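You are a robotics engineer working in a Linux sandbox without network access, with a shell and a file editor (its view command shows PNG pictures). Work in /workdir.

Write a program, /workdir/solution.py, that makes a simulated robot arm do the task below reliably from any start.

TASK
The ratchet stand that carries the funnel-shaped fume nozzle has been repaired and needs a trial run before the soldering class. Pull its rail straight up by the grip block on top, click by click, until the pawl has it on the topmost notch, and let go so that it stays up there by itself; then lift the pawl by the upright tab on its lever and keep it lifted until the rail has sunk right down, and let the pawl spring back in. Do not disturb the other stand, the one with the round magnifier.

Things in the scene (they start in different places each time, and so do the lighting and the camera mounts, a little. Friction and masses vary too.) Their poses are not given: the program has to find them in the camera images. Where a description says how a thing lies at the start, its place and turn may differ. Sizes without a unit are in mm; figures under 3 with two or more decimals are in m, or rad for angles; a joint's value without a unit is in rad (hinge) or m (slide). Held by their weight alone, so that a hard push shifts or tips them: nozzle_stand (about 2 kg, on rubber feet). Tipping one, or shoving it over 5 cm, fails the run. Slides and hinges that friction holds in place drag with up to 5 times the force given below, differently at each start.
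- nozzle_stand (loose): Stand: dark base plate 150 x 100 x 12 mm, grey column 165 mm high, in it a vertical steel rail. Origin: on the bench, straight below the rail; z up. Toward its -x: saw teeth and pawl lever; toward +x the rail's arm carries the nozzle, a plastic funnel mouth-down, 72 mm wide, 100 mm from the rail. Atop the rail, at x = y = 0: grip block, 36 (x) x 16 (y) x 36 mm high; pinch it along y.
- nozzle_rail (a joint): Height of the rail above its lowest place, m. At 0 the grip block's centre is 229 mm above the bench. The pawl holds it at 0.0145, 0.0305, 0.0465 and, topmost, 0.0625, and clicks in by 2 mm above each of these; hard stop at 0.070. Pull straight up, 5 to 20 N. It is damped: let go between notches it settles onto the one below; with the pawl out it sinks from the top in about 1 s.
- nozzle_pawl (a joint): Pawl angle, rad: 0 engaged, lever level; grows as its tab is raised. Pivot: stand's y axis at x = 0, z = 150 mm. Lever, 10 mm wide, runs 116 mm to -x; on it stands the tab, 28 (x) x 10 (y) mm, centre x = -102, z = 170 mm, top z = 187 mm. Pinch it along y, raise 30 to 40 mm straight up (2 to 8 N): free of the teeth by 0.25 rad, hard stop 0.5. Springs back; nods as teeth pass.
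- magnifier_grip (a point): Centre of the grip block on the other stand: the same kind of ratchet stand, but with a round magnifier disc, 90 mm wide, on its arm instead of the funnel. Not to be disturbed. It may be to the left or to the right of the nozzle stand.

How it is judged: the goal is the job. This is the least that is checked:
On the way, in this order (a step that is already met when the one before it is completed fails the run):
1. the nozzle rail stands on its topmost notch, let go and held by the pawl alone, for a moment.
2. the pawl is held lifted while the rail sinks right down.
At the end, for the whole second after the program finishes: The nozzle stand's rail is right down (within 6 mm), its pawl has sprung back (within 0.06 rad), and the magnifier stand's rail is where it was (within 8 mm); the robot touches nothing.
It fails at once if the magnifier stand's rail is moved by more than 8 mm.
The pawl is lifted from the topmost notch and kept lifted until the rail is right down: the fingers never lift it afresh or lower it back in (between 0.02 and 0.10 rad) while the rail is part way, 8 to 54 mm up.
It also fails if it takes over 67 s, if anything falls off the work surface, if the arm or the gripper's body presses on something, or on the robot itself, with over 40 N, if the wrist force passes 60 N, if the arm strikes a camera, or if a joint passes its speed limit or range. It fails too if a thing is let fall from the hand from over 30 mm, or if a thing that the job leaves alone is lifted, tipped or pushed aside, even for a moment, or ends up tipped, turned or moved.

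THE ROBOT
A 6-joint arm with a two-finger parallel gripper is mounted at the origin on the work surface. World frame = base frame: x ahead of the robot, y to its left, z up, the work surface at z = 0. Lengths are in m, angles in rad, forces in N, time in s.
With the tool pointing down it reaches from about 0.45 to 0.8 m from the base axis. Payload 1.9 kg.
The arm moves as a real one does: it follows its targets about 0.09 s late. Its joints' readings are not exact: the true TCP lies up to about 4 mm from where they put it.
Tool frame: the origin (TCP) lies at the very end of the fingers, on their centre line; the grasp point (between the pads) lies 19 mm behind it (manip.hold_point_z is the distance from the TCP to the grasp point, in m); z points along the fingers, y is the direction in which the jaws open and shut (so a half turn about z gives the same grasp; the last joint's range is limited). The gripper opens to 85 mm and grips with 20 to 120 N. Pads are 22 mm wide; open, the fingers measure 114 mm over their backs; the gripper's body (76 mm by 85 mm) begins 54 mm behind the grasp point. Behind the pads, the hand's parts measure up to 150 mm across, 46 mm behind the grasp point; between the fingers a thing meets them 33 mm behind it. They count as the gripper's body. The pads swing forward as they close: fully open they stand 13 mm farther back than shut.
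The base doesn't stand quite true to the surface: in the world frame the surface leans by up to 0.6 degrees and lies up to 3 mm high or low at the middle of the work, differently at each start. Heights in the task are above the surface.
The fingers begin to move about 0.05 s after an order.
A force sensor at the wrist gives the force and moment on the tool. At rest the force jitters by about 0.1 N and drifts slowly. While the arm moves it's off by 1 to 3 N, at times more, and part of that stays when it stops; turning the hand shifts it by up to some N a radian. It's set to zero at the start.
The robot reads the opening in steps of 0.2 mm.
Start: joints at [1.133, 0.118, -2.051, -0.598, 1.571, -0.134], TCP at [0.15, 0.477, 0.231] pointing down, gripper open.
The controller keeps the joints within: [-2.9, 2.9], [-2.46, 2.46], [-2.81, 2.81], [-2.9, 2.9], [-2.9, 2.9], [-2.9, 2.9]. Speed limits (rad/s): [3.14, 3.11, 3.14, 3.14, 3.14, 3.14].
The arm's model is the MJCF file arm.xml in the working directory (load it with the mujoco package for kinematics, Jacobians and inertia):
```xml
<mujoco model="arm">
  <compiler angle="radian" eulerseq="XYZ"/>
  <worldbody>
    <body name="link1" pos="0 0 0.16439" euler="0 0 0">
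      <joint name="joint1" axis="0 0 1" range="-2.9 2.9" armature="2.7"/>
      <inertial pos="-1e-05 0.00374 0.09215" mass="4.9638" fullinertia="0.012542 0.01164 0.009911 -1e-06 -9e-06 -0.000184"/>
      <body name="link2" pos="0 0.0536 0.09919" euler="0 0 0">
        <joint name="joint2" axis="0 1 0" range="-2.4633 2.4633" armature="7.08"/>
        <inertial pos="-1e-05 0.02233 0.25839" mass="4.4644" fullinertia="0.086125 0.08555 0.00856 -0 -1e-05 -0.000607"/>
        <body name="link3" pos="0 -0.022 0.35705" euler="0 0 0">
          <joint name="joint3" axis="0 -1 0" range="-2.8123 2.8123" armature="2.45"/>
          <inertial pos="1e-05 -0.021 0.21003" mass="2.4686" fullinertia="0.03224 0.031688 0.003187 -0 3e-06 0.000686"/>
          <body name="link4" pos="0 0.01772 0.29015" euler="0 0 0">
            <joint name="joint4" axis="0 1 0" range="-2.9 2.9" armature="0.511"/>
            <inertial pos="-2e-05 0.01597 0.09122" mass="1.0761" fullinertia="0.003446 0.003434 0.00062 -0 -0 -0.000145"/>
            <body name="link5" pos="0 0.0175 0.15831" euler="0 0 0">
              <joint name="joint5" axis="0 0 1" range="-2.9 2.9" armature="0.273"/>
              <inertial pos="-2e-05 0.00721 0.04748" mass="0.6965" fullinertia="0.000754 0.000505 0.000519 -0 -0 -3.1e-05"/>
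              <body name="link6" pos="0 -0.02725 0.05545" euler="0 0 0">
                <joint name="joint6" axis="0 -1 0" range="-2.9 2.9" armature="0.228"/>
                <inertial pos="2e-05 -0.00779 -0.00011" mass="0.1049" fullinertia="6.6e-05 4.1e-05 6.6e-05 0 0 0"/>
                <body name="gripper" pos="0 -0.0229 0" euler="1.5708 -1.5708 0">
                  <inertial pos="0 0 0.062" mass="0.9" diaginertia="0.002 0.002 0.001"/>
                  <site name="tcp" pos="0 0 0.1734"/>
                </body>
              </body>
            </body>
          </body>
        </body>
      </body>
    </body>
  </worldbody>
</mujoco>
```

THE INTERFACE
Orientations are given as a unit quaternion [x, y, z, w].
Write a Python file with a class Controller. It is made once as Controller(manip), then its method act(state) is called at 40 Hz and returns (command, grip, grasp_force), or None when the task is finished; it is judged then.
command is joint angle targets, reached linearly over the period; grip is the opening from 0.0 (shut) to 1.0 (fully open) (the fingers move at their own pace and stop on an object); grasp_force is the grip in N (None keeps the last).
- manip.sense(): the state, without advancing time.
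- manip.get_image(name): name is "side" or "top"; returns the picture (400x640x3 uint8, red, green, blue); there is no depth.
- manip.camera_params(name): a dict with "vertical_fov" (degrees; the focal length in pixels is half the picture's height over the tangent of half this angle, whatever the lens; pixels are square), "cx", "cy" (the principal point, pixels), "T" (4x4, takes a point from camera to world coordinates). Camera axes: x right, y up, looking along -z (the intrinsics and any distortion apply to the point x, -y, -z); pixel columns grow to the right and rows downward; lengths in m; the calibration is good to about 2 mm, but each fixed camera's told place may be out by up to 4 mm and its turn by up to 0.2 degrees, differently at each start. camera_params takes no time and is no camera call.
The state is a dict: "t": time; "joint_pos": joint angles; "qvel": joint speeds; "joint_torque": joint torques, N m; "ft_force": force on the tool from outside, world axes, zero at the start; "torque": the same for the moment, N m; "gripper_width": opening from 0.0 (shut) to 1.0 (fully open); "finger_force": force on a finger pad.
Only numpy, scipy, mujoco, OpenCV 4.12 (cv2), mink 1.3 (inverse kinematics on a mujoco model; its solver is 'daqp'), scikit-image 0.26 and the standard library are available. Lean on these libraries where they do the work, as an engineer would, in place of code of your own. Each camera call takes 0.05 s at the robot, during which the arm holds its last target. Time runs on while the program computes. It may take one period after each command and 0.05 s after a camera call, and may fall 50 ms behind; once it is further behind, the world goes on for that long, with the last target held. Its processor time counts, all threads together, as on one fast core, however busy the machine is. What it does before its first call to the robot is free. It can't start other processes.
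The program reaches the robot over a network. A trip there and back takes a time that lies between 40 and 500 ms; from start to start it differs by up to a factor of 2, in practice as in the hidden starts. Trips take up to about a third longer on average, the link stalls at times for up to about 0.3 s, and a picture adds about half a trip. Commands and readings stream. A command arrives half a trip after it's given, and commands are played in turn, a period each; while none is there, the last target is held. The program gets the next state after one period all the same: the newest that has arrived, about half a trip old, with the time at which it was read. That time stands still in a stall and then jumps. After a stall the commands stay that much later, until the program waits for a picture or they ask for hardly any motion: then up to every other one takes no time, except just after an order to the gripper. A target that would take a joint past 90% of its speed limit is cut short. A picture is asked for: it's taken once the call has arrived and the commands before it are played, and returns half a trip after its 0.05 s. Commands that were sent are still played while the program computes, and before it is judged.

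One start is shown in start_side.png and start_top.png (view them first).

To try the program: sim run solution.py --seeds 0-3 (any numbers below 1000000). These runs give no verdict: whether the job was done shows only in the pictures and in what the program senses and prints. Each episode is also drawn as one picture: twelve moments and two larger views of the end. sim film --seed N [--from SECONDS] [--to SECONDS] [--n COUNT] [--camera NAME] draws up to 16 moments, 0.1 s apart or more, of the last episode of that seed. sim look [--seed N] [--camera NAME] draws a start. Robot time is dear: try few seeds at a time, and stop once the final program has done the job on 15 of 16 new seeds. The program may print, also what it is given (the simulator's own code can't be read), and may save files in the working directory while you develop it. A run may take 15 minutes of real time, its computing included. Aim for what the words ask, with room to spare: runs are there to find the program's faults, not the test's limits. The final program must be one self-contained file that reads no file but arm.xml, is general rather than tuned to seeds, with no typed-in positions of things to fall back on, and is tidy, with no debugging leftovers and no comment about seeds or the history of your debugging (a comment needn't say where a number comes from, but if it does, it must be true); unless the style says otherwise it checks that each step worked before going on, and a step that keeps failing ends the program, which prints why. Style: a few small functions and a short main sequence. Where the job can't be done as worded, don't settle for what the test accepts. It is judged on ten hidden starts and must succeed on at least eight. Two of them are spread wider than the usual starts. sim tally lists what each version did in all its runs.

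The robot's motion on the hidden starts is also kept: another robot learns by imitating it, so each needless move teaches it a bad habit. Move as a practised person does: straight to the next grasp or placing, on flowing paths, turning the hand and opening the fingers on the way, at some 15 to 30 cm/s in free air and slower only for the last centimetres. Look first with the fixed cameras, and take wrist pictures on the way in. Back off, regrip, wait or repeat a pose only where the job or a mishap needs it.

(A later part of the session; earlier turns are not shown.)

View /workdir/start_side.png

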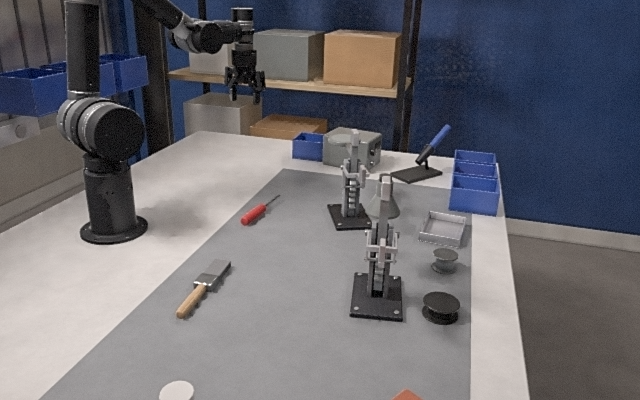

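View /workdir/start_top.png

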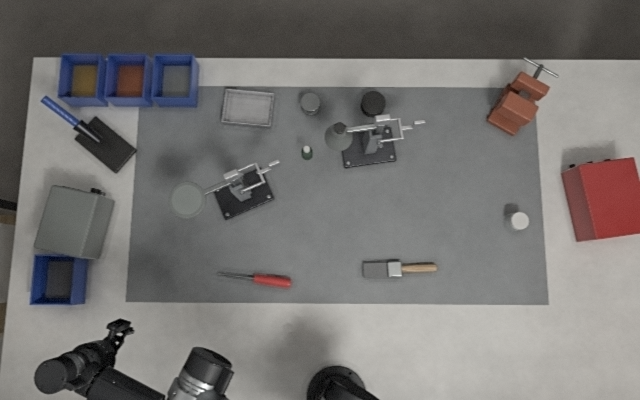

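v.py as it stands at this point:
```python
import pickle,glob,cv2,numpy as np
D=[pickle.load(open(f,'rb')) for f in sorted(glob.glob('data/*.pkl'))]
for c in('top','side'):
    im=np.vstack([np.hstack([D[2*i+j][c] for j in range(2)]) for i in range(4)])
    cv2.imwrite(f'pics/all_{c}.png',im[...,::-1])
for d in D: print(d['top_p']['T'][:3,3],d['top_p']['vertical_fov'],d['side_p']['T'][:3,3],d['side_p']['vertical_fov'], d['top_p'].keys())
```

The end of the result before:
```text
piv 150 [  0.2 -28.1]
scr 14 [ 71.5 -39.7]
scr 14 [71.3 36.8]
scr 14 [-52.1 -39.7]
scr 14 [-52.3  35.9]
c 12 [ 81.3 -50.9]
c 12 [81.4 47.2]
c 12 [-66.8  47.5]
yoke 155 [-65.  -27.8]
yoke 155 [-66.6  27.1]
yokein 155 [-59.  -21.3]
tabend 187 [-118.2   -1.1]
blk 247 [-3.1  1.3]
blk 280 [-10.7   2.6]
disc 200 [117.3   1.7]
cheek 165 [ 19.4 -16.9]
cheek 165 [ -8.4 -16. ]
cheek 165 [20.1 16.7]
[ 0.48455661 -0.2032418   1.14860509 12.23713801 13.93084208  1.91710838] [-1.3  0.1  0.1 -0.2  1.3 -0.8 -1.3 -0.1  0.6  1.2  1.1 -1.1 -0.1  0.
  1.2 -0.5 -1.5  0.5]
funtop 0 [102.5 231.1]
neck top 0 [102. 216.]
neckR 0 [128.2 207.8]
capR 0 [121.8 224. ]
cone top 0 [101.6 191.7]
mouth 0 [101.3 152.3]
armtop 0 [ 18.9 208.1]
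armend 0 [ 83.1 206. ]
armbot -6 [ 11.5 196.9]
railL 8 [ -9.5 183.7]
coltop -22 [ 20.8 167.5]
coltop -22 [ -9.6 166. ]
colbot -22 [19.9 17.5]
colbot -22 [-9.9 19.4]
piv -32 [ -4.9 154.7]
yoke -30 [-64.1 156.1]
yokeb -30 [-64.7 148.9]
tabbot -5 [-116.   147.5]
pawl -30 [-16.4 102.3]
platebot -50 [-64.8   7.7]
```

```bash
cd /workdir; cat > vis.py <<'E'
import cv2
import numpy as np
from scipy.optimize import minimize
from scipy.spatial import ConvexHull
from scipy.spatial.transform import Rotation

cv2.setNumThreads(1)
NOTCHES = (0.0, 0.0145, 0.0305, 0.0465, 0.0625)


def box(x0, x1, y0, y1, z0, z1):
    """A solid is a lower and an upper ring of corners; given in mm, kept in m."""
    ring = [(x0, y0), (x1, y0), (x1, y1), (x0, y1)]
    return np.array([[(x, y, z) for x, y in ring] for z in (z0, z1)]) / 1000


def cone(x, z0, r0, z1, r1):
    turn = np.linspace(0, 2 * np.pi, 20, endpoint=False)
    return np.array([[(x + r * np.cos(a), r * np.sin(a), z) for a in turn]
                     for z, r in ((z0, r0), (z1, r1))]) / 1000


PLATE = box(-65, 85, -50, 50, 2, 14)
YOKE = [box(-60, 3, 25, 30, 146, 154), box(-60, 3, -30, -25, 146, 154),
        box(-67, -60, -30, 30, 146, 154), box(-88, -67, -5, 5, 146, 154),
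        box(-116, -88, -5, 5, 146, 187)]
COLUMN = [box(-10, 20, 11, 21, 14, 165), box(-10, 20, -21, -11, 14, 165)]
RAIL = [box(-10, 10, -8, 8, 20, 211), box(-18, 18, -8, 8, 211, 247), box(10, 80, -6, 6, 182, 194)]
FUNNEL = [cone(100, 138, 36, 178, 17), cone(100, 178, 17, 202, 17), cone(100, 202, 13, 217, 13)]
DISC = [cone(117, 183, 45, 193, 45)]


def placed(points, pose):
    """Stand frame to world, for a pose (x, y, yaw)."""
    c, s = np.cos(pose[2]), np.sin(pose[2])
    return np.asarray(points) @ [[c, s, 0], [-s, c, 0], [0, 0, 1]] + [pose[0], pose[1], 0]


def edge_field(image):
    """Edge direction per pixel as (cos, sin) of twice its angle, fading where the edge is weak."""
    smooth = cv2.GaussianBlur(np.log(image.astype(np.float32).mean(2) + 20), (0, 0), 0.7)
    gx, gy = (cv2.Scharr(smooth, -1, *order, scale=1 / 32) for order in ((1, 0), (0, 1)))
    size = np.hypot(gx, gy) + 1e-6
    return np.dstack([gy * gy - gx * gx, -2 * gx * gy]) / (size * (size + 0.04))[..., None]


def edge_samples(starts, ends):
    """Short pieces along the given lines, as (n, 2, 3) pairs of points."""
    pieces = []
    for a, b in zip(starts, ends):
        line = np.linspace(a, b, max(1, round(np.linalg.norm(b - a) / 0.004)) + 1)
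        pieces.append(np.stack([line[:-1], line[1:]], 1))
    return np.concatenate(pieces)


def visible_edges(solids, others, eye):
    """Pieces of the solids' edges and outlines that neither they nor the others hide from the eye."""
    starts, ends = [], []
    for low, high in solids:
        low_next, high_next = np.roll(low, -1, 0), np.roll(high, -1, 0)
        facing = (np.cross(low_next - low, high - low) * (eye - low)).sum(1) > 0
        drawn = (facing != np.roll(facing, 1)) | (len(low) == 4)
        starts += [*low, *high, *low[drawn]]
        ends += [*low_next, *high_next, *high[drawn]]
    pieces = edge_samples(starts, ends)
    rays = eye - pieces.mean(1)
    rays /= np.linalg.norm(rays, axis=1, keepdims=True)
    seen = np.ones(len(pieces), bool)
    for solid in solids + others:
        faces = ConvexHull(solid.reshape(-1, 3)).equations
        rate = rays @ faces[:, :3].T + 1e-12
        reach = -(pieces.mean(1) @ faces[:, :3].T + faces[:, 3] + 2e-4) / rate
        enter, leave = np.where(rate < 0, reach, 0).max(1), np.where(rate > 0, reach, 9).min(1)
        seen &= enter >= leave
    return pieces[seen]


class View:
    """One picture, against which the edges of a stand at a supposed pose are scored."""

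    def __init__(self, image, params):
        self.image, self.edges = image, edge_field(image)
        self.eye, self.axes = params["T"][:3, 3], params["T"][:3, :3]
        self.focal = len(image) / 2 / np.tan(np.radians(params["vertical_fov"]) / 2)
        self.centre = np.array([params["cx"], params["cy"]])

    def pixels(self, points):
        local = (points - self.eye) @ self.axes
        return self.centre + self.focal * local[..., :2] / local[..., 2:] * [-1, 1]

    def outline(self, pose, solids, others=()):
        eye = placed(self.eye - [pose[0], pose[1], 0], (0, 0, -pose[2]))
        return visible_edges(solids, list(others), eye)

    def match(self, pieces, pose, shift=(0, 0), field=None):
        ends = self.pixels(placed(pieces, pose)) + shift
        du, dv = (ends[:, 1] - ends[:, 0]).T
        found = cv2.remap(self.edges if field is None else field, ends.mean(1)[None].astype(np.float32), None, cv2.INTER_LINEAR)[0]
        return np.sum((found[:, 0] * (du * du - dv * dv) + found[:, 1] * 2 * du * dv) / np.hypot(du, dv))


def raised(solids, height):
    return [solid + [0, 0, height] for solid in solids]


def candidates(top, count=5, cell=0.003):
    """Rough poses at which plate and yoke show in the top view, searched over the arm's reach."""
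    xs, ys = np.arange(0.22, 0.98, cell), np.arange(-0.62, 0.62, cell)
    layers = [([PLATE], 0.014), (YOKE, 0.154)]
    half = round(0.125 / cell)
    plans, outlines = [], []
    for solids, z in layers:
        grid = np.stack(np.broadcast_arrays(xs[None], ys[:, None], z), -1)
        plan = cv2.remap(top.image, top.pixels(grid).astype(np.float32), None, cv2.INTER_LINEAR)
        plans.append(cv2.GaussianBlur(edge_field(plan), (0, 0), 0.8))
        outlines.append(np.concatenate([edge_samples(s[1], np.roll(s[1], 1, 0)) for s in solids]))
    plans = np.dstack(plans)
    yaws = np.radians(np.arange(0, 360, 6))
    scores = []
    for yaw in yaws:
        template = np.zeros((2 * half + 1, 2 * half + 1, 2, 2), np.float32)
        for layer, pieces in enumerate(outlines):
            ends = placed(pieces, (0, 0, yaw))
            col, row = np.round(ends.mean(1)[:, :2] / cell).astype(int).T + half
            angle = 2 * np.arctan2(*(ends[:, 1] - ends[:, 0]).T[1::-1])
            template[row, col, layer] = np.c_[np.cos(angle), np.sin(angle)]
        scores.append(cv2.matchTemplate(plans, template.reshape(2 * half + 1, -1, 4), cv2.TM_CCORR))
    scores = np.array(scores)
    poses = []
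    for _ in range(count):
        k, row, col = np.unravel_index(scores.argmax(), scores.shape)
        poses.append((np.array([xs[col + half], ys[row + half], yaws[k]]), scores.max()))
        near = np.cos(yaws - yaws[k]) > 0.8
        scores[near, max(row - 12, 0):row + 13, max(col - 12, 0):col + 13] = 0
    return poses


def climb(score, start, steps):
    """The maximum of score near start."""
    n = len(start)
    best = minimize(lambda v: -score(start + v * steps), np.zeros(n), method="Nelder-Mead",
                    options=dict(initial_simplex=np.vstack([np.zeros(n), np.eye(n)]), xatol=0.03, fatol=0.3))
    return start + best.x * steps, -best.fun
E
cat > t1.py <<'E'
from vis import *
import pickle,glob,time
D=[pickle.load(open(f,'rb')) for f in sorted(glob.glob('data/*.pkl'))]
for d in D:
    t=time.time();top=View(d['top'],d['top_p']);c=candidates(top);t=time.time()-t
    print(round(t,2),end=' ')
    for p,s in c:
        e=top.outline(p,[PLATE]+YOKE+COLUMN,RAIL)
        q,s2=climb(lambda q:top.match(e,q),p,np.array([.002,.002,.03]))
        print(q[:2].round(3),round(np.degrees(q[2])),round(s),round(s2),end=' | ')
    print()
E
python t1.py
```

```text
0.64 [ 0.556 -0.128] 66 108 329 | [0.551 0.251] 69 107 339 | [0.776 0.259] 91 88 182 | [0.772 0.271] 266 77 141 | [0.841 0.479] -1 68 159 | 
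0.62 [0.554 0.32 ] 69 107 318 | [ 0.546 -0.1  ] 125 82 303 | [0.841 0.253] 92 76 143 | [0.838 0.273] 271 68 106 | [0.843 0.296] 88 60 87 | 
0.61 [0.611 0.277] 58 109 361 | [ 0.588 -0.091] 119 86 311 | [ 0.581 -0.078] 297 73 191 | [0.84  0.477] 2 63 110 | [0.841 0.22 ] 76 59 110 | 
0.61 [0.476 0.264] 63 113 395 | [0.838 0.219] 100 94 188 | [0.838 0.23 ] 278 77 142 | [ 0.42  -0.145] 86 76 285 | [0.831 0.476] -1 74 171 | 
0.61 [0.595 0.303] 61 110 358 | [ 0.483 -0.193] 65 90 272 | [0.827 0.243] 88 78 143 | [0.828 0.268] 270 73 128 | [0.858 0.478] -2 61 128 | 
0.64 [ 0.55  -0.154] 70 106 316 | [0.587 0.224] 75 105 321 | [ 0.549 -0.134] 253 72 157 | [ 0.532 -0.198] 241 65 120 | [0.809 0.238] 109 58 94 | 
0.63 [0.524 0.368] 91 115 343 | [ 0.631 -0.183] 73 101 279 | [0.775 0.293] 281 73 128 | [0.766 0.261] 102 68 137 | [ 0.633 -0.164] 253 66 164 | 
0.62 [0.593 0.336] 108 112 294 | [0.828 0.453] 1 100 190 | [ 0.559 -0.203] 67 96 275 | [0.772 0.246] 92 93 191 | [0.771 0.265] 269 79 127 |
```

```bash
cd /workdir; cat > t2.py <<'E'
from vis import *
import vis,pickle,glob,time
D=[pickle.load(open(f,'rb')) for f in sorted(glob.glob('data/*.pkl'))]
G=dict(px0=-65,px1=85,pz0=2,pz1=14,yi=25,yo=30,yx0=-67,yx1=-60,yz0=146,yz1=154,cx0=-10,cx1=20,ci=11,co=21,cz=165,rx0=-10,rx1=10,ry=8,rz0=20,ay=6,az0=182,az1=194,f0=138,f1=178,f2=202,f3=217,fr=17,fr2=13,dx=117,d0=183,d1=193)
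def model(g):
    g=type('g',(),g)
    body=[box(g.px0,g.px1,-50,50,g.pz0,g.pz1),box(g.yx1,3,g.yi,g.yo,g.yz0,g.yz1),box(g.yx1,3,-g.yo,-g.yi,g.yz0,g.yz1),box(g.yx0,g.yx1,-g.yo,g.yo,g.yz0,g.yz1),box(-88,g.yx0,-5,5,g.yz0,g.yz1),box(-116,-88,-5,5,g.yz0,187),box(g.cx0,g.cx1,g.ci,g.co,g.pz1,g.cz),box(g.cx0,g.cx1,-g.co,-g.ci,g.pz1,g.cz)]
    rail=[box(g.rx0,g.rx1,-g.ry,g.ry,g.rz0,211),box(-18,18,-8,8,211,247),box(g.rx1,80,-g.ay,g.ay,g.az0,g.az1)]
    return body,rail,[[cone(100,g.f0,36,g.f1,g.fr),cone(100,g.f1,g.fr,g.f2,g.fr),cone(100,g.f2,g.fr2,g.f3,g.fr2)],[cone(g.dx,g.d0,45,g.d1,45)]]
S=[];body,rail,heads=model(G)
for d in D:
    top=View(d['top'],d['top_p']);side=View(d['side'],d['side_p']);r=[]
    for p,s in candidates(top):
        e=top.outline(p,body,rail);r.append(climb(lambda q:top.match(e,q),p,np.array([.002,.002,.03])))
    r.sort(key=lambda a:-a[1])
    for q,s in r[:2]:
        e=side.outline(q,body,rail)
        sh=max(((a,b) for a in range(-6,7) for b in range(-6,7)),key=lambda v:side.match(e,q,v))
        sh,s2=climb(lambda v:side.match(e,q,v),np.array(sh,float),np.array([.5,.5]))
        T=np.array([[[v.match(v.outline(q,raised(rail+hd,h),body),q,o) for h in NOTCHES] for hd in heads] for v,o in((top,0),(side,sh))])
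        k,n=np.unravel_index(T.sum(0).argmax(),(2,5));print(q.round(3),sh.round(1),round(s),round(s2),k,n,T.round().astype(int).tolist())
        S.append(dict(top=top,side=side,q=q,sh=sh,k=k,h=NOTCHES[n]))
def total(g):
    body,rail,heads=model(g);t=0
    for s in S:
        so=body+raised(rail+heads[s['k']],s['h'])
        t+=s['top'].match(s['top'].outline(s['q'],so),s['q'])+s['side'].match(s['side'].outline(s['q'],so),s['q'],s['sh'])
    return t
best=total(G)
for it in range(3):
    for k in G:
        for dlt in (1,-1,3,-3):
            while True:
                g=dict(G);g[k]+=dlt;t=total(g)
                if t>best: best=t;G=g
                else: break
    body,rail,heads=model(G)
    for s in S:
        so=body+raised(rail+heads[s['k']],s['h']);e=s['top'].outline(s['q'],so);e2=s['side'].outline(s['q'],so)
        v,_=climb(lambda v:s['top'].match(e,v[:3])+s['side'].match(e2,v[:3],v[3:]),np.r_[s['q'],s['sh']],np.array([.001,.001,.01,.5,.5]));s['q']=v[:3];s['sh']=v[3:]
    best=total(G);print(best,G)
rows=[]
for c in('top','side'):
  row=[]
  for s in [S[i] for i in (8,9,0,1)]:
    v=s[c];so=body+raised(rail+heads[s['k']],s['h']);px=v.pixels(placed(v.outline(s['q'],so),s['q']))+(s['sh'] if c=='side' else 0)
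    o=(px.mean((0,1))-(60,80)).astype(int);im=cv2.resize(v.image[o[1]:o[1]+160,o[0]:o[0]+120],None,fx=4,fy=4,interpolation=cv2.INTER_CUBIC)
    for a in px.mean(1): cv2.circle(im,tuple(((a-o+.5)*4-.5).round().astype(int)),1,(255,0,0),-1)
    row.append(im)
  rows.append(np.hstack(row))
cv2.imwrite('pics/ov.png',np.vstack(rows)[...,::-1])
for s in S:print(s['sh'].round(1),end='')
E
time python t2.py
```

View /workdir/pics/ov.png

```text
[0.551 0.251 1.204] [-2.1  0.8] 339 155 0 1 [[[115, 143, 93, 43, 4], [40, 49, 48, 34, 10]], [[35, 130, 47, 68, 45], [16, 61, 35, 65, 56]]]
[ 0.556 -0.128  1.152] [-1.1  1.5] 329 447 1 0 [[[85, 60, 41, 43, 12], [104, 71, 55, 69, 25]], [[113, 51, 29, 55, 7], [169, 44, 57, 48, 13]]]
[0.554 0.32  1.2  ] [1.2 3.3] 318 251 1 0 [[[71, 75, 55, 29, 34], [109, 109, 91, 63, 49]], [[53, 57, 46, 53, 50], [103, 58, 68, 49, 37]]]
[ 0.546 -0.1    2.177] [1.3 5. ] 303 369 0 1 [[[60, 119, 169, 169, 149], [34, 69, 93, 85, 71]], [[77, 120, 68, 28, 40], [68, 111, 79, 55, 53]]]
[0.611 0.277 1.009] [-2.3 -1. ] 361 256 0 1 [[[84, 154, 117, 74, 25], [40, 72, 69, 60, 36]], [[42, 149, 71, 12, 18], [37, 90, 55, 19, 14]]]
[ 0.588 -0.091  2.072] [-2.4  0.2] 311 450 1 0 [[[130, 115, 70, 39, 29], [144, 130, 107, 93, 89]], [[130, 99, 72, 72, 77], [172, 112, 82, 79, 73]]]
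[0.476 0.264 1.092] [1.4 2.9] 395 305 1 0 [[[89, 87, 77, 73, 71], [146, 157, 129, 117, 96]], [[57, 37, 12, 20, 18], [86, 36, 39, 14, 7]]]
[ 0.42  -0.145  1.497] [1.3 3.7] 285 383 0 1 [[[122, 150, 151, 114, 99], [80, 90, 90, 60, 44]], [[87, 191, 57, 44, 66], [69, 109, 66, 77, 67]]]
[0.595 0.303 1.061] [-0.5 -0.3] 358 324 1 0 [[[77, 72, 54, 39, 48], [119, 118, 87, 73, 59]], [[73, 59, 40, 8, 1], [144, 72, 44, 2, -16]]]
[ 0.483 -0.193  1.137] [-0.6  1.9] 272 528 0 1 [[[84, 152, 131, 76, 69], [48, 76, 51, 21, 29]], [[65, 247, 84, 35, 33], [47, 142, 61, 69, 68]]]
[0.587 0.224 1.309] [-0.3 -0.1] 321 195 0 1 [[[55, 119, 102, 47, 20], [19, 62, 62, 31, 28]], [[45, 133, 57, 74, 70], [44, 78, 62, 69, 60]]]
[ 0.55  -0.154  1.223] [ 1.1 -0.8] 316 366 1 0 [[[105, 63, 41, 56, 20], [128, 84, 78, 95, 50]], [[73, 49, 39, 38, 16], [138, 44, 57, 28, 14]]]
[0.524 0.368 1.587] [ 1.7 -0.1] 343 121 0 1 [[[66, 143, 102, 55, 4], [14, 64, 49, 47, 27]], [[38, 75, 56, 46, 47], [37, 55, 43, 47, 48]]]
[ 0.631 -0.183  1.275] [ 1.7 -1.2] 279 392 1 0 [[[91, 61, 61, 54, 13], [123, 91, 92, 85, 35]], [[123, 87, 82, 68, 84], [180, 88, 128, 71, 100]]]
[0.593 0.336 1.884] [-1.5 -0.8] 294 181 1 0 [[[88, 47, 49, 42, 7], [131, 89, 82, 71, 11]], [[28, 34, 24, 41, 43], [73, 46, 42, 36, 36]]]
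[ 0.559 -0.203  1.163] [-0.3  0.8] 275 446 0 1 [[[24, 119, 103, 56, 31], [17, 66, 42, 35, 40]], [[67, 183, 37, 22, 29], [44, 86, 26, 59, 26]]]
16628.660781980987 {'px0': -67, 'px1': 83, 'pz0': 3, 'pz1': 13, 'yi': 24, 'yo': 29, 'yx0': -65, 'yx1': -59, 'yz0': 147, 'yz1': 155, 'cx0': -8, 'cx1': 20, 'ci': 11, 'co': 20, 'cz': 165, 'rx0': -12, 'rx1': -6, 'ry': 8, 'rz0': 20, 'ay': 5, 'az0': 183, 'az1': 193, 'f0': 138, 'f1': 176, 'f2': 208, 'f3': 219, 'fr': 17, 'fr2': 13, 'dx': 124, 'd0': 181, 'd1': 193}
17129.072227537737 {'px0': -67, 'px1': 84, 'pz0': 4, 'pz1': 13, 'yi': 23, 'yo': 29, 'yx0': -64, 'yx1': -58, 'yz0': 147, 'yz1': 156, 'cx0': -8, 'cx1': 20, 'ci': 11, 'co': 20, 'cz': 165, 'rx0': -11, 'rx1': -12, 'ry': 8, 'rz0': 20, 'ay': 6, 'az0': 182, 'az1': 193, 'f0': 137, 'f1': 176, 'f2': 208, 'f3': 219, 'fr': 17, 'fr2': 13, 'dx': 123, 'd0': 183, 'd1': 193}
Traceback (most recent call last):
  File "/workdir/t2.py", line 34, in <module>
    g=dict(G);g[k]+=dlt;t=total(g)
                          ~~~~~^^^
  File "/workdir/t2.py", line 27, in total
    t+=s['top'].match(s['top'].outline(s['q'],so),s['q'])+s['side'].match(s['side'].outline(s['q'],so),s['q'],s['sh'])
                      ~~~~~~~~~~~~~~~~^^^^^^^^^^^
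  File "/workdir/vis.py", line 93, in outline
    return visible_edges(solids, list(others), eye)
  File "/workdir/vis.py", line 70, in visible_edges
    faces = ConvexHull(solid.reshape(-1, 3)).equations
            ~~~~~~~~~~^^^^^^^^^^^^^^^^^^^^^^
  File "scipy/spatial/_qhull.pyx", line 2492, in scipy.spatial._qhull.ConvexHull.__init__
  File "scipy/spatial/_qhull.pyx", line 356, in scipy.spatial._qhull._Qhull.__init__
scipy.spatial._qhull.QhullError: QH6013 qhull input error: input is less than 3-dimensional since all points have the same x coordinate -0.012

While executing:  | qhull i Qt
Options selected for Qhull 2020.2.r 2020/08/31:
  run-id 672447786  incidence  Qtriangulate  _pre-merge  _zero-centrum
  _max-width 0.19  Error-roundoff 2.2e-16  _one-merge 1.5e-15
  _near-inside 7.5e-15  Visible-distance 4.3e-16  U-max-coplanar 4.3e-16
  Width-outside 8.6e-16  _wide-facet 2.6e-15  _maxoutside 1.7e-15


real	2m16.985s
user	2m17.143s
sys	0m0.300s
```

```text
The path /workdir/pics/ov.png does not exist. Please provide a valid path.
```

```bash
cd /workdir; python - <<'E'
s=open('t2.py').read()
import re
s=re.sub(r"G=dict\(.*\)\n","G={'px0': -67, 'px1': 83, 'pz0': 3, 'pz1': 13, 'yi': 24, 'yo': 29, 'yx0': -65, 'yx1': -59, 'yz0': 147, 'yz1': 155, 'cx0': -8, 'cx1': 20, 'ci': 11, 'co': 20, 'cz': 165, 'rx0': -11, 'rx1': 11, 'ry': 8, 'rz0': 20, 'ay': 5.5, 'az0': 182, 'az1': 193, 'f0': 137, 'f1': 176, 'f2': 205, 'f3': 219, 'fr': 17, 'fr2': 13, 'dx': 122, 'd0': 182, 'd1': 193}\n",s,1)
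s=s.replace("range(3):\n    for k in G:","range(1):\n    for k in []:")
open('t2.py','w').write(s)
E
python t2.py
```

View /workdir/pics/ov.png

```text
[0.551 0.25  1.202] [-1.1  0.9] 349 166 0 1 [[[128, 161, 107, 44, 6], [41, 61, 55, 28, 16]], [[40, 134, 37, 54, 40], [29, 64, 28, 51, 53]]]
[ 0.555 -0.129  1.156] [-1.2  1.8] 347 491 1 0 [[[87, 69, 40, 49, 17], [114, 89, 57, 76, 39]], [[133, 90, 40, 68, 35], [197, 61, 62, 61, 30]]]
[0.554 0.32  1.204] [1.9 3.1] 346 255 1 0 [[[77, 72, 47, 27, 30], [109, 103, 83, 53, 37]], [[74, 72, 67, 62, 58], [143, 82, 87, 51, 37]]]
[ 0.547 -0.101  2.172] [1.3 4. ] 315 422 0 1 [[[81, 139, 171, 161, 137], [48, 84, 97, 86, 73]], [[105, 168, 95, 58, 60], [89, 152, 99, 73, 91]]]
[0.612 0.277 1.01 ] [-1.  -1.3] 391 251 0 1 [[[106, 162, 107, 67, 30], [54, 79, 71, 51, 41]], [[43, 172, 49, 22, 17], [33, 81, 56, 17, 16]]]
[ 0.588 -0.091  2.074] [-2.1 -0.3] 323 474 1 0 [[[128, 118, 77, 40, 31], [178, 168, 117, 90, 94]], [[135, 96, 80, 80, 92], [189, 111, 95, 92, 84]]]
[0.476 0.264 1.09 ] [1.4 2.9] 423 327 1 0 [[[89, 87, 79, 74, 72], [155, 139, 126, 104, 81]], [[62, 45, 17, 30, 21], [99, 44, 45, 19, 10]]]
[ 0.419 -0.145  1.496] [1.7 3.5] 289 452 0 1 [[[122, 152, 161, 133, 112], [73, 84, 90, 72, 47]], [[105, 208, 67, 61, 74], [77, 117, 73, 95, 81]]]
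[0.595 0.303 1.064] [-0.9 -0.6] 383 318 1 0 [[[78, 70, 46, 43, 47], [117, 107, 81, 65, 49]], [[69, 39, 42, 2, -3], [156, 67, 50, 2, -18]]]
[ 0.482 -0.194  1.134] [0.4 1.9] 288 564 0 1 [[[86, 163, 143, 74, 69], [42, 83, 56, 23, 33]], [[57, 248, 83, 35, 47], [33, 149, 54, 64, 73]]]
[0.587 0.223 1.306] [-0.1  0.1] 352 211 0 1 [[[69, 142, 101, 43, 30], [25, 70, 58, 33, 34]], [[42, 145, 55, 65, 51], [43, 75, 58, 67, 58]]]
[ 0.55  -0.155  1.224] [ 0.7 -0.1] 334 413 1 0 [[[108, 67, 42, 60, 16], [138, 98, 74, 96, 57]], [[94, 69, 57, 47, 20], [156, 55, 66, 41, 27]]]
[0.524 0.367 1.587] [ 1.7 -0.3] 367 122 0 1 [[[69, 152, 102, 50, 11], [12, 73, 60, 53, 21]], [[40, 84, 57, 50, 44], [36, 48, 47, 41, 43]]]
[ 0.631 -0.183  1.273] [ 1.8 -0.5] 304 462 1 0 [[[90, 67, 61, 53, 11], [112, 102, 82, 76, 31]], [[136, 87, 84, 89, 75], [189, 89, 130, 84, 104]]]
[0.593 0.336 1.885] [-1.1 -0.7] 315 194 1 0 [[[88, 49, 46, 43, 6], [160, 101, 80, 68, 6]], [[31, 38, 27, 44, 50], [89, 53, 48, 40, 41]]]
[ 0.558 -0.203  1.156] [-0.1  0.6] 297 520 0 1 [[[31, 131, 110, 56, 33], [20, 77, 56, 43, 56]], [[84, 210, 40, 43, 34], [55, 98, 45, 72, 37]]]
16236.400615477096 {'px0': -67, 'px1': 83, 'pz0': 3, 'pz1': 13, 'yi': 24, 'yo': 29, 'yx0': -65, 'yx1': -59, 'yz0': 147, 'yz1': 155, 'cx0': -8, 'cx1': 20, 'ci': 11, 'co': 20, 'cz': 165, 'rx0': -11, 'rx1': 11, 'ry': 8, 'rz0': 20, 'ay': 5.5, 'az0': 182, 'az1': 193, 'f0': 137, 'f1': 176, 'f2': 205, 'f3': 219, 'fr': 17, 'fr2': 13, 'dx': 122, 'd0': 182, 'd1': 193}
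[-1.2  0.8][-1.3  1.8][1.9 2.9][1.4 4. ][-1.5 -1.2][-2.  -0.1][1.3 3. ][1.3 3.5][-0.5 -0.9][0.6 1.8][-0.2 -0.6][0.5 0. ][ 0.9 -0.6][ 1.4 -0.3][-0.6 -0.7][-0.2  0.5]
<stdin>:3: DeprecationWarning: 'count' is passed as positional argument
```

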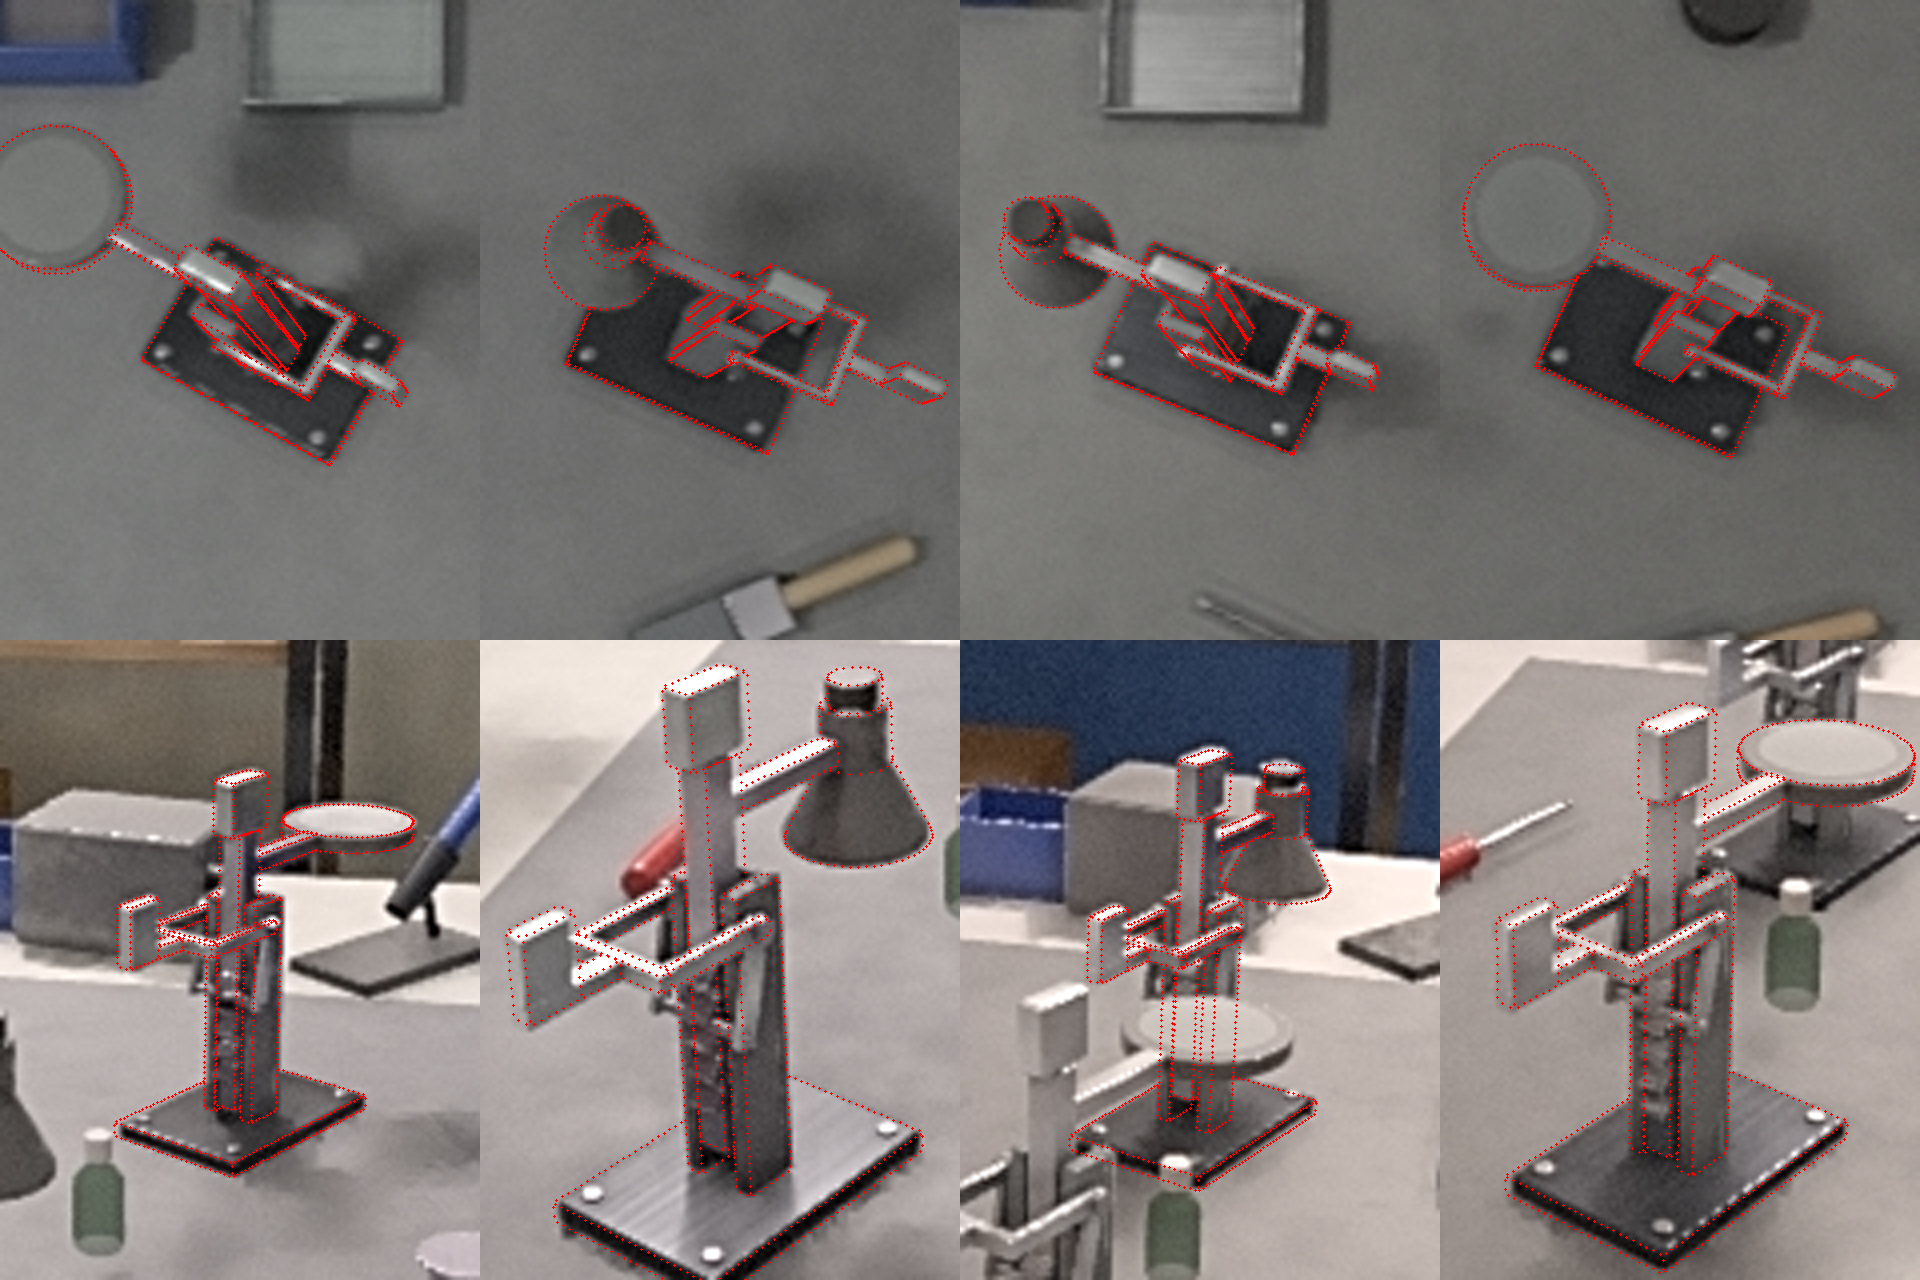

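```bash
cd /workdir; cat > solution.py <<'E'
"""Trial run of the nozzle stand: rail up to the top notch, then pawl out until the rail is down.

The stands are found by fitting an edge model to the two fixed cameras. What error is left across
the jaws is felt out while they close. The rail's height is checked in pictures after each step.
"""
import cv2
import mink
import mujoco
import numpy as np
from scipy.interpolate import BPoly
from scipy.optimize import minimize
from scipy.spatial import ConvexHull

cv2.setNumThreads(1)

PERIOD = 0.025
FULL_OPENING = 0.085
UP = np.array([0.0, 0.0, 1.0])

NOTCHES = (0.0, 0.0145, 0.0305, 0.0465, 0.0625)
PULL_TO = 0.0675                      # between the last click and the hard stop
BLOCK, BLOCK_WIDTH = np.array([0.0, 0.0, 0.231]), 0.016
TAB, TAB_WIDTH = np.array([-0.102, 0.0, 0.172]), 0.010
PIVOT = np.array([0.0, 0.0, 0.150])
PAWL_OUT, PAWL_LET_GO = 0.35, 0.15    # rad
JAW_MARGIN = 0.030                    # opening beyond a part's width on the way to and from it
ATTEMPTS = 3


class Failure(Exception):
    """A step did not work and the job cannot go on."""


# ---------------------------------------------------------------- model of a stand

def box(x0, x1, y0, y1, z0, z1):
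    """A solid is a lower and an upper ring of corners; given in mm, kept in m."""
    ring = [(x0, y0), (x1, y0), (x1, y1), (x0, y1)]
    return np.array([[(x, y, z) for x, y in ring] for z in (z0, z1)]) / 1000


def cone(x, z0, r0, z1, r1):
    turn = np.linspace(0, 2 * np.pi, 20, endpoint=False)
    return np.array([[(x + r * np.cos(a), r * np.sin(a), z) for a in turn]
                     for z, r in ((z0, r0), (z1, r1))]) / 1000


PLATE = [box(-67, 83, -50, 50, 2, 13)]
COLUMN = [box(-8, 20, 11, 20, 13, 165), box(-8, 20, -20, -11, 13, 165)]
LEVER = [box(-59, 3, 24, 29, 147, 155), box(-59, 3, -29, -24, 147, 155),
         box(-65, -59, -29, 29, 147, 155), box(-88, -65, -5, 5, 147, 155),
         box(-116, -88, -5, 5, 147, 187)]
RAIL = [box(-11, 11, -8, 8, 20, 211), box(-18, 18, -8, 8, 211, 247), box(11, 80, -5, 5, 182, 193)]
FUNNEL = [cone(100, 137, 36, 176, 17), cone(100, 176, 17, 205, 17), cone(100, 205, 13, 219, 13)]
DISC = [cone(121, 182, 45, 193, 45)]
FRAME = PLATE + COLUMN + LEVER


def placed(points, pose):
    """Stand frame to world, for a pose (x, y, yaw)."""
    c, s = np.cos(pose[2]), np.sin(pose[2])
    return np.asarray(points) @ [[c, s, 0], [-s, c, 0], [0, 0, 1]] + [pose[0], pose[1], 0]


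def tab_point(angle):
    """Where the pinched point of the tab is, in the stand frame, at a pawl angle."""
    x, _, z = TAB - PIVOT
    return PIVOT + [x * np.cos(angle) + z * np.sin(angle), 0, z * np.cos(angle) - x * np.sin(angle)]


def edge_pieces(starts, ends):
    """Short pieces along the given lines, as (n, 2, 3) pairs of points."""
    lines = [np.linspace(a, b, max(1, round(np.linalg.norm(b - a) / 0.004)) + 1)
             for a, b in zip(starts, ends)]
    return np.concatenate([np.stack([line[:-1], line[1:]], 1) for line in lines])


def visible_edges(solids, eye):
    """Pieces of the solids' edges and outlines that can be seen from the eye."""
    starts, ends = [], []
    for low, high in solids:
        low_next, high_next = np.roll(low, -1, 0), np.roll(high, -1, 0)
        facing = (np.cross(low_next - low, high - low) * (eye - low)).sum(1) > 0
        drawn = (facing != np.roll(facing, 1)) | (len(low) == 4)
        starts += [*low, *high, *low[drawn]]
        ends += [*low_next, *high_next, *high[drawn]]
    pieces = edge_pieces(starts, ends)
    for solid in solids:
        faces = ConvexHull(solid.reshape(-1, 3)).equations
        middles = pieces.mean(1)
        rate = (eye - middles) @ faces[:, :3].T + 1e-12
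        reach = -(middles @ faces[:, :3].T + faces[:, 3] + 2e-4) / rate
        pieces = pieces[np.where(rate < 0, reach, 0).max(1) >= np.where(rate > 0, reach, 1).min(1)]
    return pieces


# ---------------------------------------------------------------- seeing

def edge_field(image):
    """Edge direction per pixel as (cos, sin) of twice its angle, fading where the edge is weak."""
    smooth = cv2.GaussianBlur(np.log(image.mean(2, dtype=np.float32) + 20), (0, 0), 0.7)
    gx, gy = (cv2.Scharr(smooth, -1, *order, scale=1 / 32) for order in ((1, 0), (0, 1)))
    size = np.hypot(gx, gy) + 1e-6
    return np.dstack([gy * gy - gx * gx, -2 * gx * gy]) / (size * (size + 0.04))[..., None]


def sample(image, pixels):
    return cv2.remap(image, pixels.astype(np.float32), None, cv2.INTER_LINEAR)


def climb(score, start, steps):
    """The place and value of the maximum of score near start."""
    simplex = np.vstack([np.zeros(len(start)), np.eye(len(start))])
    best = minimize(lambda v: -score(start + v * steps), simplex[0], method="Nelder-Mead",
                    options=dict(initial_simplex=simplex, xatol=0.05, fatol=0.3))
    return start + best.x * steps, -best.fun


class View:
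    """One picture, against which a stand's edges are scored."""

    def __init__(self, manip, name):
        self.image, params = manip.get_image(name), manip.camera_params(name)
        self.edges = edge_field(self.image)
        self.eye, self.axes = params["T"][:3, 3], params["T"][:3, :3]
        self.focal = len(self.image) / 2 / np.tan(np.radians(params["vertical_fov"]) / 2)
        self.centre = np.array([params["cx"], params["cy"]])

    def pixels(self, points):
        local = (points - self.eye) @ self.axes
        return self.centre + self.focal * local[..., :2] / local[..., 2:] * [-1, 1]

    def outline(self, solids, pose):
        return visible_edges(solids, placed(self.eye - [*pose[:2], 0], (0, 0, -pose[2])))

    def match(self, pieces, pose, shift=(0, 0)):
        """Length in pixels, roughly, over which the pieces lie along edges of the picture."""
        ends = self.pixels(placed(pieces, pose)) + shift
        du, dv = (ends[:, 1] - ends[:, 0]).T
        cos, sin = sample(self.edges, ends.mean(1)[None])[0].T
        return np.sum((cos * (du * du - dv * dv) + sin * 2 * du * dv) / np.hypot(du, dv))


def rough_poses(top, count=6, cell=0.0035):
    """Poses within the arm's reach at which plate and lever best show in the top view."""
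    xs, ys = np.arange(0.18, 0.98, cell), np.arange(-0.66, 0.66, cell)
    yaws, half = np.radians(np.arange(0, 360, 6)), round(0.125 / cell)
    plans, rims = [], []
    for solids in (PLATE, LEVER):
        grid = np.stack(np.broadcast_arrays(xs[None], ys[:, None], solids[0][1, 0, 2]), -1)
        plans.append(cv2.GaussianBlur(edge_field(sample(top.image, top.pixels(grid))), (0, 0), 0.7))
        rims.append(np.concatenate([edge_pieces(rim, np.roll(rim, 1, 0)) for _, rim in solids]))
    plans, scores = np.dstack(plans), []
    for yaw in yaws:
        template = np.zeros((2 * half + 1, 2 * half + 1, 4), np.float32)
        for layer, pieces in enumerate(rims):
            ends = placed(pieces, (0, 0, yaw))[..., :2]
            col, row = np.round(ends.mean(1) / cell).astype(int).T + half
            dx, dy = (ends[:, 1] - ends[:, 0]).T
            angle = 2 * np.arctan2(dy, dx)
            template[row, col, 2 * layer:2 * layer + 2] = np.c_[np.cos(angle), np.sin(angle)]
        scores.append(cv2.matchTemplate(plans, template, cv2.TM_CCORR))
    scores = np.array(scores)
    for _ in range(count):
        k, row, col = np.unravel_index(scores.argmax(), scores.shape)
        yield np.array([xs[col + half], ys[row + half], yaws[k]])
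        scores[np.cos(yaws - yaws[k]) > 0.8, max(row - 10, 0):row + 11, max(col - 10, 0):col + 11] = 0


class Stand:
    """A stand as fitted to the top view, and the pixel shift by which the side view disagrees."""

    def __init__(self, top, side, guess):
        pieces = top.outline(FRAME + RAIL[:1], guess)
        self.pose, in_top = climb(lambda p: top.match(pieces, p), guess, [0.002, 0.002, 0.03])
        pieces = side.outline(FRAME + RAIL[:1], self.pose)
        shifts = np.mgrid[-7.5:8:1.5, -7.5:8:1.5].reshape(2, -1).T
        shift = max(shifts, key=lambda s: side.match(pieces, self.pose, s))
        self.shift, _ = climb(lambda s: side.match(pieces, self.pose, s), shift, 0.5)
        self.score = in_top

    def notch_scores(self, top, side, head=FUNNEL):
        """How well the pictures show this stand with the given head, for each notch."""
        models = [FRAME + [solid + height * UP for solid in RAIL + head] for height in NOTCHES]
        return np.array([top.match(top.outline(model, self.pose), self.pose)
                         + side.match(side.outline(model, self.pose), self.pose, self.shift)
                         for model in models])

    def agreed_pose(self, side):
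        """The pose halfway between what the two cameras say across the side camera's view."""
        distance = np.linalg.norm(placed(PIVOT, self.pose) - side.eye)
        return self.pose + np.append(side.axes[:2, 0], 0) * self.shift[0] * distance / side.focal / 2


def look(manip):
    return View(manip, "top"), View(manip, "side")


def find_nozzle_stand(manip):
    """The stand with the funnel, its best pose, and the height of its rail."""
    for _ in range(ATTEMPTS):
        top, side = look(manip)
        fits = sorted((Stand(top, side, guess) for guess in rough_poses(top)), key=lambda s: -s.score)
        apart = [s for s in fits if np.linalg.norm(s.pose[:2] - fits[0].pose[:2]) > 0.12]
        stands = fits[:1] + apart[:1]
        funnel = [s.notch_scores(top, side) for s in stands]
        lead = [f.max() - s.notch_scores(top, side, DISC).max() for s, f in zip(stands, funnel)]
        k = np.argmax(lead)
        if lead[k] > 0:
            return stands[k], stands[k].agreed_pose(side), NOTCHES[funnel[k].argmax()]
    raise Failure("no stand with a funnel was found in the pictures")


def rail_height(manip, stand):
    return NOTCHES[stand.notch_scores(*look(manip)).argmax()]


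# ---------------------------------------------------------------- moving

def bezier(*points):
    return BPoly(np.array(points)[:, None], [0, 1])(np.linspace(0, 1, 200))


def polar(point):
    return np.array([np.hypot(*point[:2]), np.arctan2(point[1], point[0]), point[2]])


def ease(share):
    return np.sin(np.clip(share, 0, 1) * np.pi / 2) ** 2


class Arm:
    """Streams commands for the grasp point, hand pointing down. Its moves are generators."""

    def __init__(self, manip):
        self.kinematics = mink.Configuration(mujoco.MjModel.from_xml_path("arm.xml"))
        self.task = mink.FrameTask("tcp", "site", position_cost=1.0, orientation_cost=0.3)
        self.reach_beyond = manip.hold_point_z * UP
        self.state = manip.sense()
        self.kinematics.update(self.state["joint_pos"])
        tcp = self.kinematics.get_transform_frame_to_world("tcp", "site").as_matrix()
        self.point, self.yaw = tcp[:3, 3] + self.reach_beyond, np.arctan2(tcp[1, 0], tcp[0, 0])
        self.opening, self.force = FULL_OPENING, 20.0

    @property
    def width(self):
        return self.state["gripper_width"] * FULL_OPENING

    def command(self):
        turn = mink.SO3.from_rpy_radians(np.pi, 0, self.yaw)
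        self.task.set_target(mink.SE3.from_rotation_and_translation(turn, self.point - self.reach_beyond))
        for _ in range(2):
            speeds = mink.solve_ik(self.kinematics, [self.task], PERIOD, "daqp", damping=1e-6)
            self.kinematics.integrate_inplace(speeds, PERIOD)
        if np.linalg.norm(self.task.compute_error(self.kinematics)) > 0.005:
            raise Failure("the stand is out of the arm's reach")
        return self.kinematics.q, self.opening / FULL_OPENING, self.force

    def wait(self, seconds, until=lambda: False):
        for _ in range(round(seconds / PERIOD)):
            if until():
                return
            yield self.command()

    def follow(self, path, speed, ramps=(0.3, 0.3), yaw=None, opening=None):
        """Run along a path; the hand turns and the jaws move over its first three quarters."""
        along = np.append(0, np.cumsum(np.linalg.norm(np.diff(path, axis=0), axis=1)))
        duration = along[-1] / speed + sum(ramps) / 2
        times = np.arange(PERIOD / 2, duration, PERIOD)
        pace = ease(times / ramps[0]) * ease((duration - times) / ramps[1])
        first = np.array([self.yaw, self.opening])
        last = np.array([self.yaw if yaw is None else yaw, opening or self.opening])
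        for share in np.cumsum(pace) / pace.sum():
            self.point = np.array([np.interp(share * along[-1], along, axis) for axis in path.T])
            self.yaw, self.opening = first + (last - first) * ease(share / 0.75)
            yield self.command()

    def move_by(self, step, speed):
        yield from self.follow(np.array([self.point, self.point + step]), speed)

    def swing_to(self, target, stand_yaw, opening):
        """Arc round the base, over the stands, and come down on the target with the jaws across it."""
        start, end = polar(self.point), polar(target)
        yaws = self.yaw + (stand_yaw - self.yaw + np.pi / 2) % np.pi - np.pi / 2 + np.array([0, np.pi, -np.pi])
        wrist = self.kinematics.q[5] + (end[1] - start[1]) - (yaws - self.yaw)
        over_start, over_end = np.append(start[:2], 0.42), np.append(end[:2], 0.42)
        radius, bearing, z = bezier(start, (3 * over_start + over_end) / 4, over_end, over_end, end).T
        path = np.c_[radius * np.cos(bearing), radius * np.sin(bearing), z]
        yield from self.follow(path, 0.28, (0.5, 1.0), yaws[np.argmax(np.abs(wrist) < 2.5)], opening)

    def pinch(self, thickness, force):
        """Close on a part; if one pad touches early, centre the hand. Returns the shift made."""
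        across = np.array([-np.sin(self.yaw), np.cos(self.yaw), 0])
        rest, shift = None, np.zeros(3)
        self.force = 20.0
        for _ in range(round(4 / PERIOD)):
            push = self.state["ft_force"] @ across
            if self.width > thickness + JAW_MARGIN - 0.004 or rest is None:
                rest = push
            elif abs(push - rest) > 1.0:
                shift = np.sign(push - rest) * across * max(self.width - thickness, 0) / 2
                yield from self.move_by(shift, 0.05)
                break
            if self.width < thickness + 0.001:
                break
            self.opening = max(self.opening - 0.03 * PERIOD, min(self.opening, self.width - 0.008), 0)
            yield self.command()
        self.opening, self.force = 0.0, force
        yield from self.wait(1.5, lambda: self.state["finger_force"] > force / 2)
        if abs(self.width - thickness) > 0.004:
            raise Failure(f"the jaws closed to {self.width * 1000:.0f} mm on a {thickness * 1000:.0f} mm part")
        return shift

    def let_go(self, thickness):
        self.opening = thickness + JAW_MARGIN
        yield from self.wait(0.3)


# ---------------------------------------------------------------- the job

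def raise_rail(manip, arm, stand, pose, height):
    """Pull the rail past its last click and see that it stays. Returns the pose, corrected by touch."""
    yield from arm.swing_to(placed(BLOCK + height * UP, pose), pose[2], BLOCK_WIDTH + JAW_MARGIN)
    for _ in range(ATTEMPTS):
        pose = pose + (yield from arm.pinch(BLOCK_WIDTH, 40.0))
        yield from arm.move_by((PULL_TO - height) * UP, 0.04)
        yield from arm.wait(0.15)
        yield from arm.let_go(BLOCK_WIDTH)
        height = rail_height(manip, stand)
        if height == NOTCHES[-1]:
            return pose
        yield from arm.move_by(placed(BLOCK + height * UP, pose) - arm.point, 0.1)
    raise Failure("the rail does not stay on its topmost notch")


def release_rail(manip, arm, stand, pose):
    """Hold the pawl out until the rail is seen to be down, then give it back to its spring."""
    tab = placed(TAB, pose)
    corner = np.append(tab[:2], arm.point[2])
    yield from arm.follow(bezier(arm.point, corner, corner, tab), 0.2, (0.4, 0.8),
                          opening=TAB_WIDTH + JAW_MARGIN)
    pose = pose + (yield from arm.pinch(TAB_WIDTH, 20.0))
    arc = placed([tab_point(angle) for angle in np.linspace(0, PAWL_OUT, 36)], pose)
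    yield from arm.follow(arc, 0.05)
    for _ in range(ATTEMPTS):
        yield from arm.wait(1.0)
        if rail_height(manip, stand) == 0:
            break
    else:
        raise Failure("the rail does not sink with the pawl lifted")
    yield from arm.follow(arc[round(35 * PAWL_LET_GO / PAWL_OUT):][::-1], 0.06)
    yield from arm.let_go(TAB_WIDTH)
    yield from arm.move_by(0.07 * UP, 0.15)


def job(manip, arm):
    stand, pose, height = find_nozzle_stand(manip)
    pose = yield from raise_rail(manip, arm, stand, pose, height)
    yield from release_rail(manip, arm, stand, pose)


class Controller:
    def __init__(self, manip):
        self.arm = Arm(manip)
        self.commands = job(manip, self.arm)

    def act(self, state):
        self.arm.state = state
        try:
            return next(self.commands, None)
        except Failure as why:
            print(f"Stopped: {why}.")
            return None
E
cat > devtail.py <<'E'

import pickle, time, os
_C=Controller; LOG=dict(s=[],im=[],ev=[])
_ns=Stand.notch_scores
def ns(self,top,side,head=FUNNEL):
    r=_ns(self,top,side,head); print('  notch',len(LOG['s']),'F' if head is FUNNEL else 'D',self.pose.round(3),self.shift.round(1),round(self.score),r.round()); return r
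Stand.notch_scores=ns
_p=Arm.pinch
def p(self,*a):
    t=self.state['t']; r=yield from _p(self,*a); print('  pinch',round(t,2),round(self.state['t'],2),(r*1000).round(1),round(self.width*1000,1),round(self.state['finger_force'],1)); return r
Arm.pinch=p
class M:
    def __init__(s,m): s.m=m; s.hold_point_z=m.hold_point_z; s.sense=m.sense; s.camera_params=m.camera_params
    def get_image(s,n):
        im=s.m.get_image(n); LOG['im'].append((len(LOG['s']),n,im,s.m.camera_params(n))); return im
class Controller(_C):
    def __init__(s,m): super().__init__(M(m))
    def act(s,st):
        r=super().act(st)
        LOG['s'].append((st,s.arm.point.copy(),s.arm.yaw,s.arm.opening,s.arm.kinematics.q))
        if r is None:
            n=len(os.listdir('logs')); pickle.dump(LOG,open(f'logs/{n:03d}.pkl','wb')); print('log',n)
        return r
E
mkdir -p logs; cat > t3.py <<'E'
import solution as S, pickle,glob,time,numpy as np,mujoco
class M:
    hold_point_z=0.0187
    def __init__(s,d): s.d=d
    def get_image(s,n): return s.d[n]
    def camera_params(s,n): return s.d[n+'_p']
    def sense(s): return s.d['state']
for f in sorted(glob.glob('data/*.pkl')):
    m=M(pickle.load(open(f,'rb')));t=time.time();st,p,h=S.find_nozzle_stand(m);t=time.time()-t
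    a=S.Arm(m);y0=a.yaw;t1=time.time();Q=[];P=[]
    for c in a.swing_to(S.placed(S.BLOCK+h*S.UP,p),p[2],.046): Q.append(c[0]);P.append(a.point)
    Q=np.array(Q);P=np.array(P);d=np.linalg.norm(P[:,:2]-p[:2],axis=1)
    print(round(t,2),p.round(3),h,len(Q),round((time.time()-t1)/len(Q),4),Q[-1].round(2),round(y0,2),round(a.yaw,2),(abs(np.diff(Q,axis=0)).max()*40).round(2),[P[np.argmin(abs(d-k)),2].round(3) for k in(.5,.4,.3,.2,.1,.03,.01,.003)])
E
python t3.py
```

```text
1.24 [0.55  0.249 1.203] 0.0145 120 0.0003 [ 0.31  0.39 -1.7  -0.52  1.57 -0.89] 1.27 1.2 0.81 [np.float64(0.249), np.float64(0.318), np.float64(0.367), np.float64(0.393), np.float64(0.397), np.float64(0.373), np.float64(0.345), np.float64(0.32)]
1.23 [ 0.548 -0.101  2.172] 0.0145 158 0.0003 [-0.3   0.27 -1.87 -0.57  1.57 -2.47] 1.27 2.17 1.11 [np.float64(0.36), np.float64(0.381), np.float64(0.394), np.float64(0.398), np.float64(0.39), np.float64(0.361), np.float64(0.333), np.float64(0.31)]
1.22 [0.61  0.277 1.01 ] 0.0145 126 0.0003 [ 0.33  0.55 -1.43 -0.41  1.57 -0.68] 1.27 1.01 0.76 [np.float64(0.253), np.float64(0.341), np.float64(0.378), np.float64(0.396), np.float64(0.396), np.float64(0.371), np.float64(0.343), np.float64(0.319)]
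1.2 [ 0.42  -0.145  1.492] 0.0145 157 0.0003 [-0.48 -0.03 -2.22 -0.63  1.57 -1.97] 1.27 1.49 0.9 [np.float64(0.351), np.float64(0.376), np.float64(0.391), np.float64(0.398), np.float64(0.393), np.float64(0.364), np.float64(0.337), np.float64(0.313)]
1.21 [ 0.483 -0.194  1.131] 0.0145 168 0.0003 [-0.51  0.18 -2.   -0.6   1.57 -1.64] 1.27 1.13 0.84 [np.float64(0.368), np.float64(0.385), np.float64(0.395), np.float64(0.398), np.float64(0.389), np.float64(0.36), np.float64(0.332), np.float64(0.309)]
1.2 [0.587 0.223 1.307] 0.0145 127 0.0003 [ 0.26  0.45 -1.61 -0.49  1.57 -1.05] 1.27 1.31 0.79 [np.float64(0.257), np.float64(0.34), np.float64(0.377), np.float64(0.395), np.float64(0.396), np.float64(0.373), np.float64(0.346), np.float64(0.316)]
1.19 [0.526 0.368 1.591] 0.0145 111 0.0003 [ 0.51  0.48 -1.55 -0.46  1.57 -1.08] 1.27 1.59 0.79 [np.float64(0.25), np.float64(0.25), np.float64(0.346), np.float64(0.387), np.float64(0.398), np.float64(0.377), np.float64(0.349), np.float64(0.324)]
1.22 [ 0.558 -0.203  1.154] 0.0145 175 0.0003 [-0.46  0.36 -1.74 -0.53  1.57 -1.62] 1.27 1.15 0.77 [np.float64(0.376), np.float64(0.389), np.float64(0.397), np.float64(0.398), np.float64(0.388), np.float64(0.36), np.float64(0.334), np.float64(0.306)]
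```

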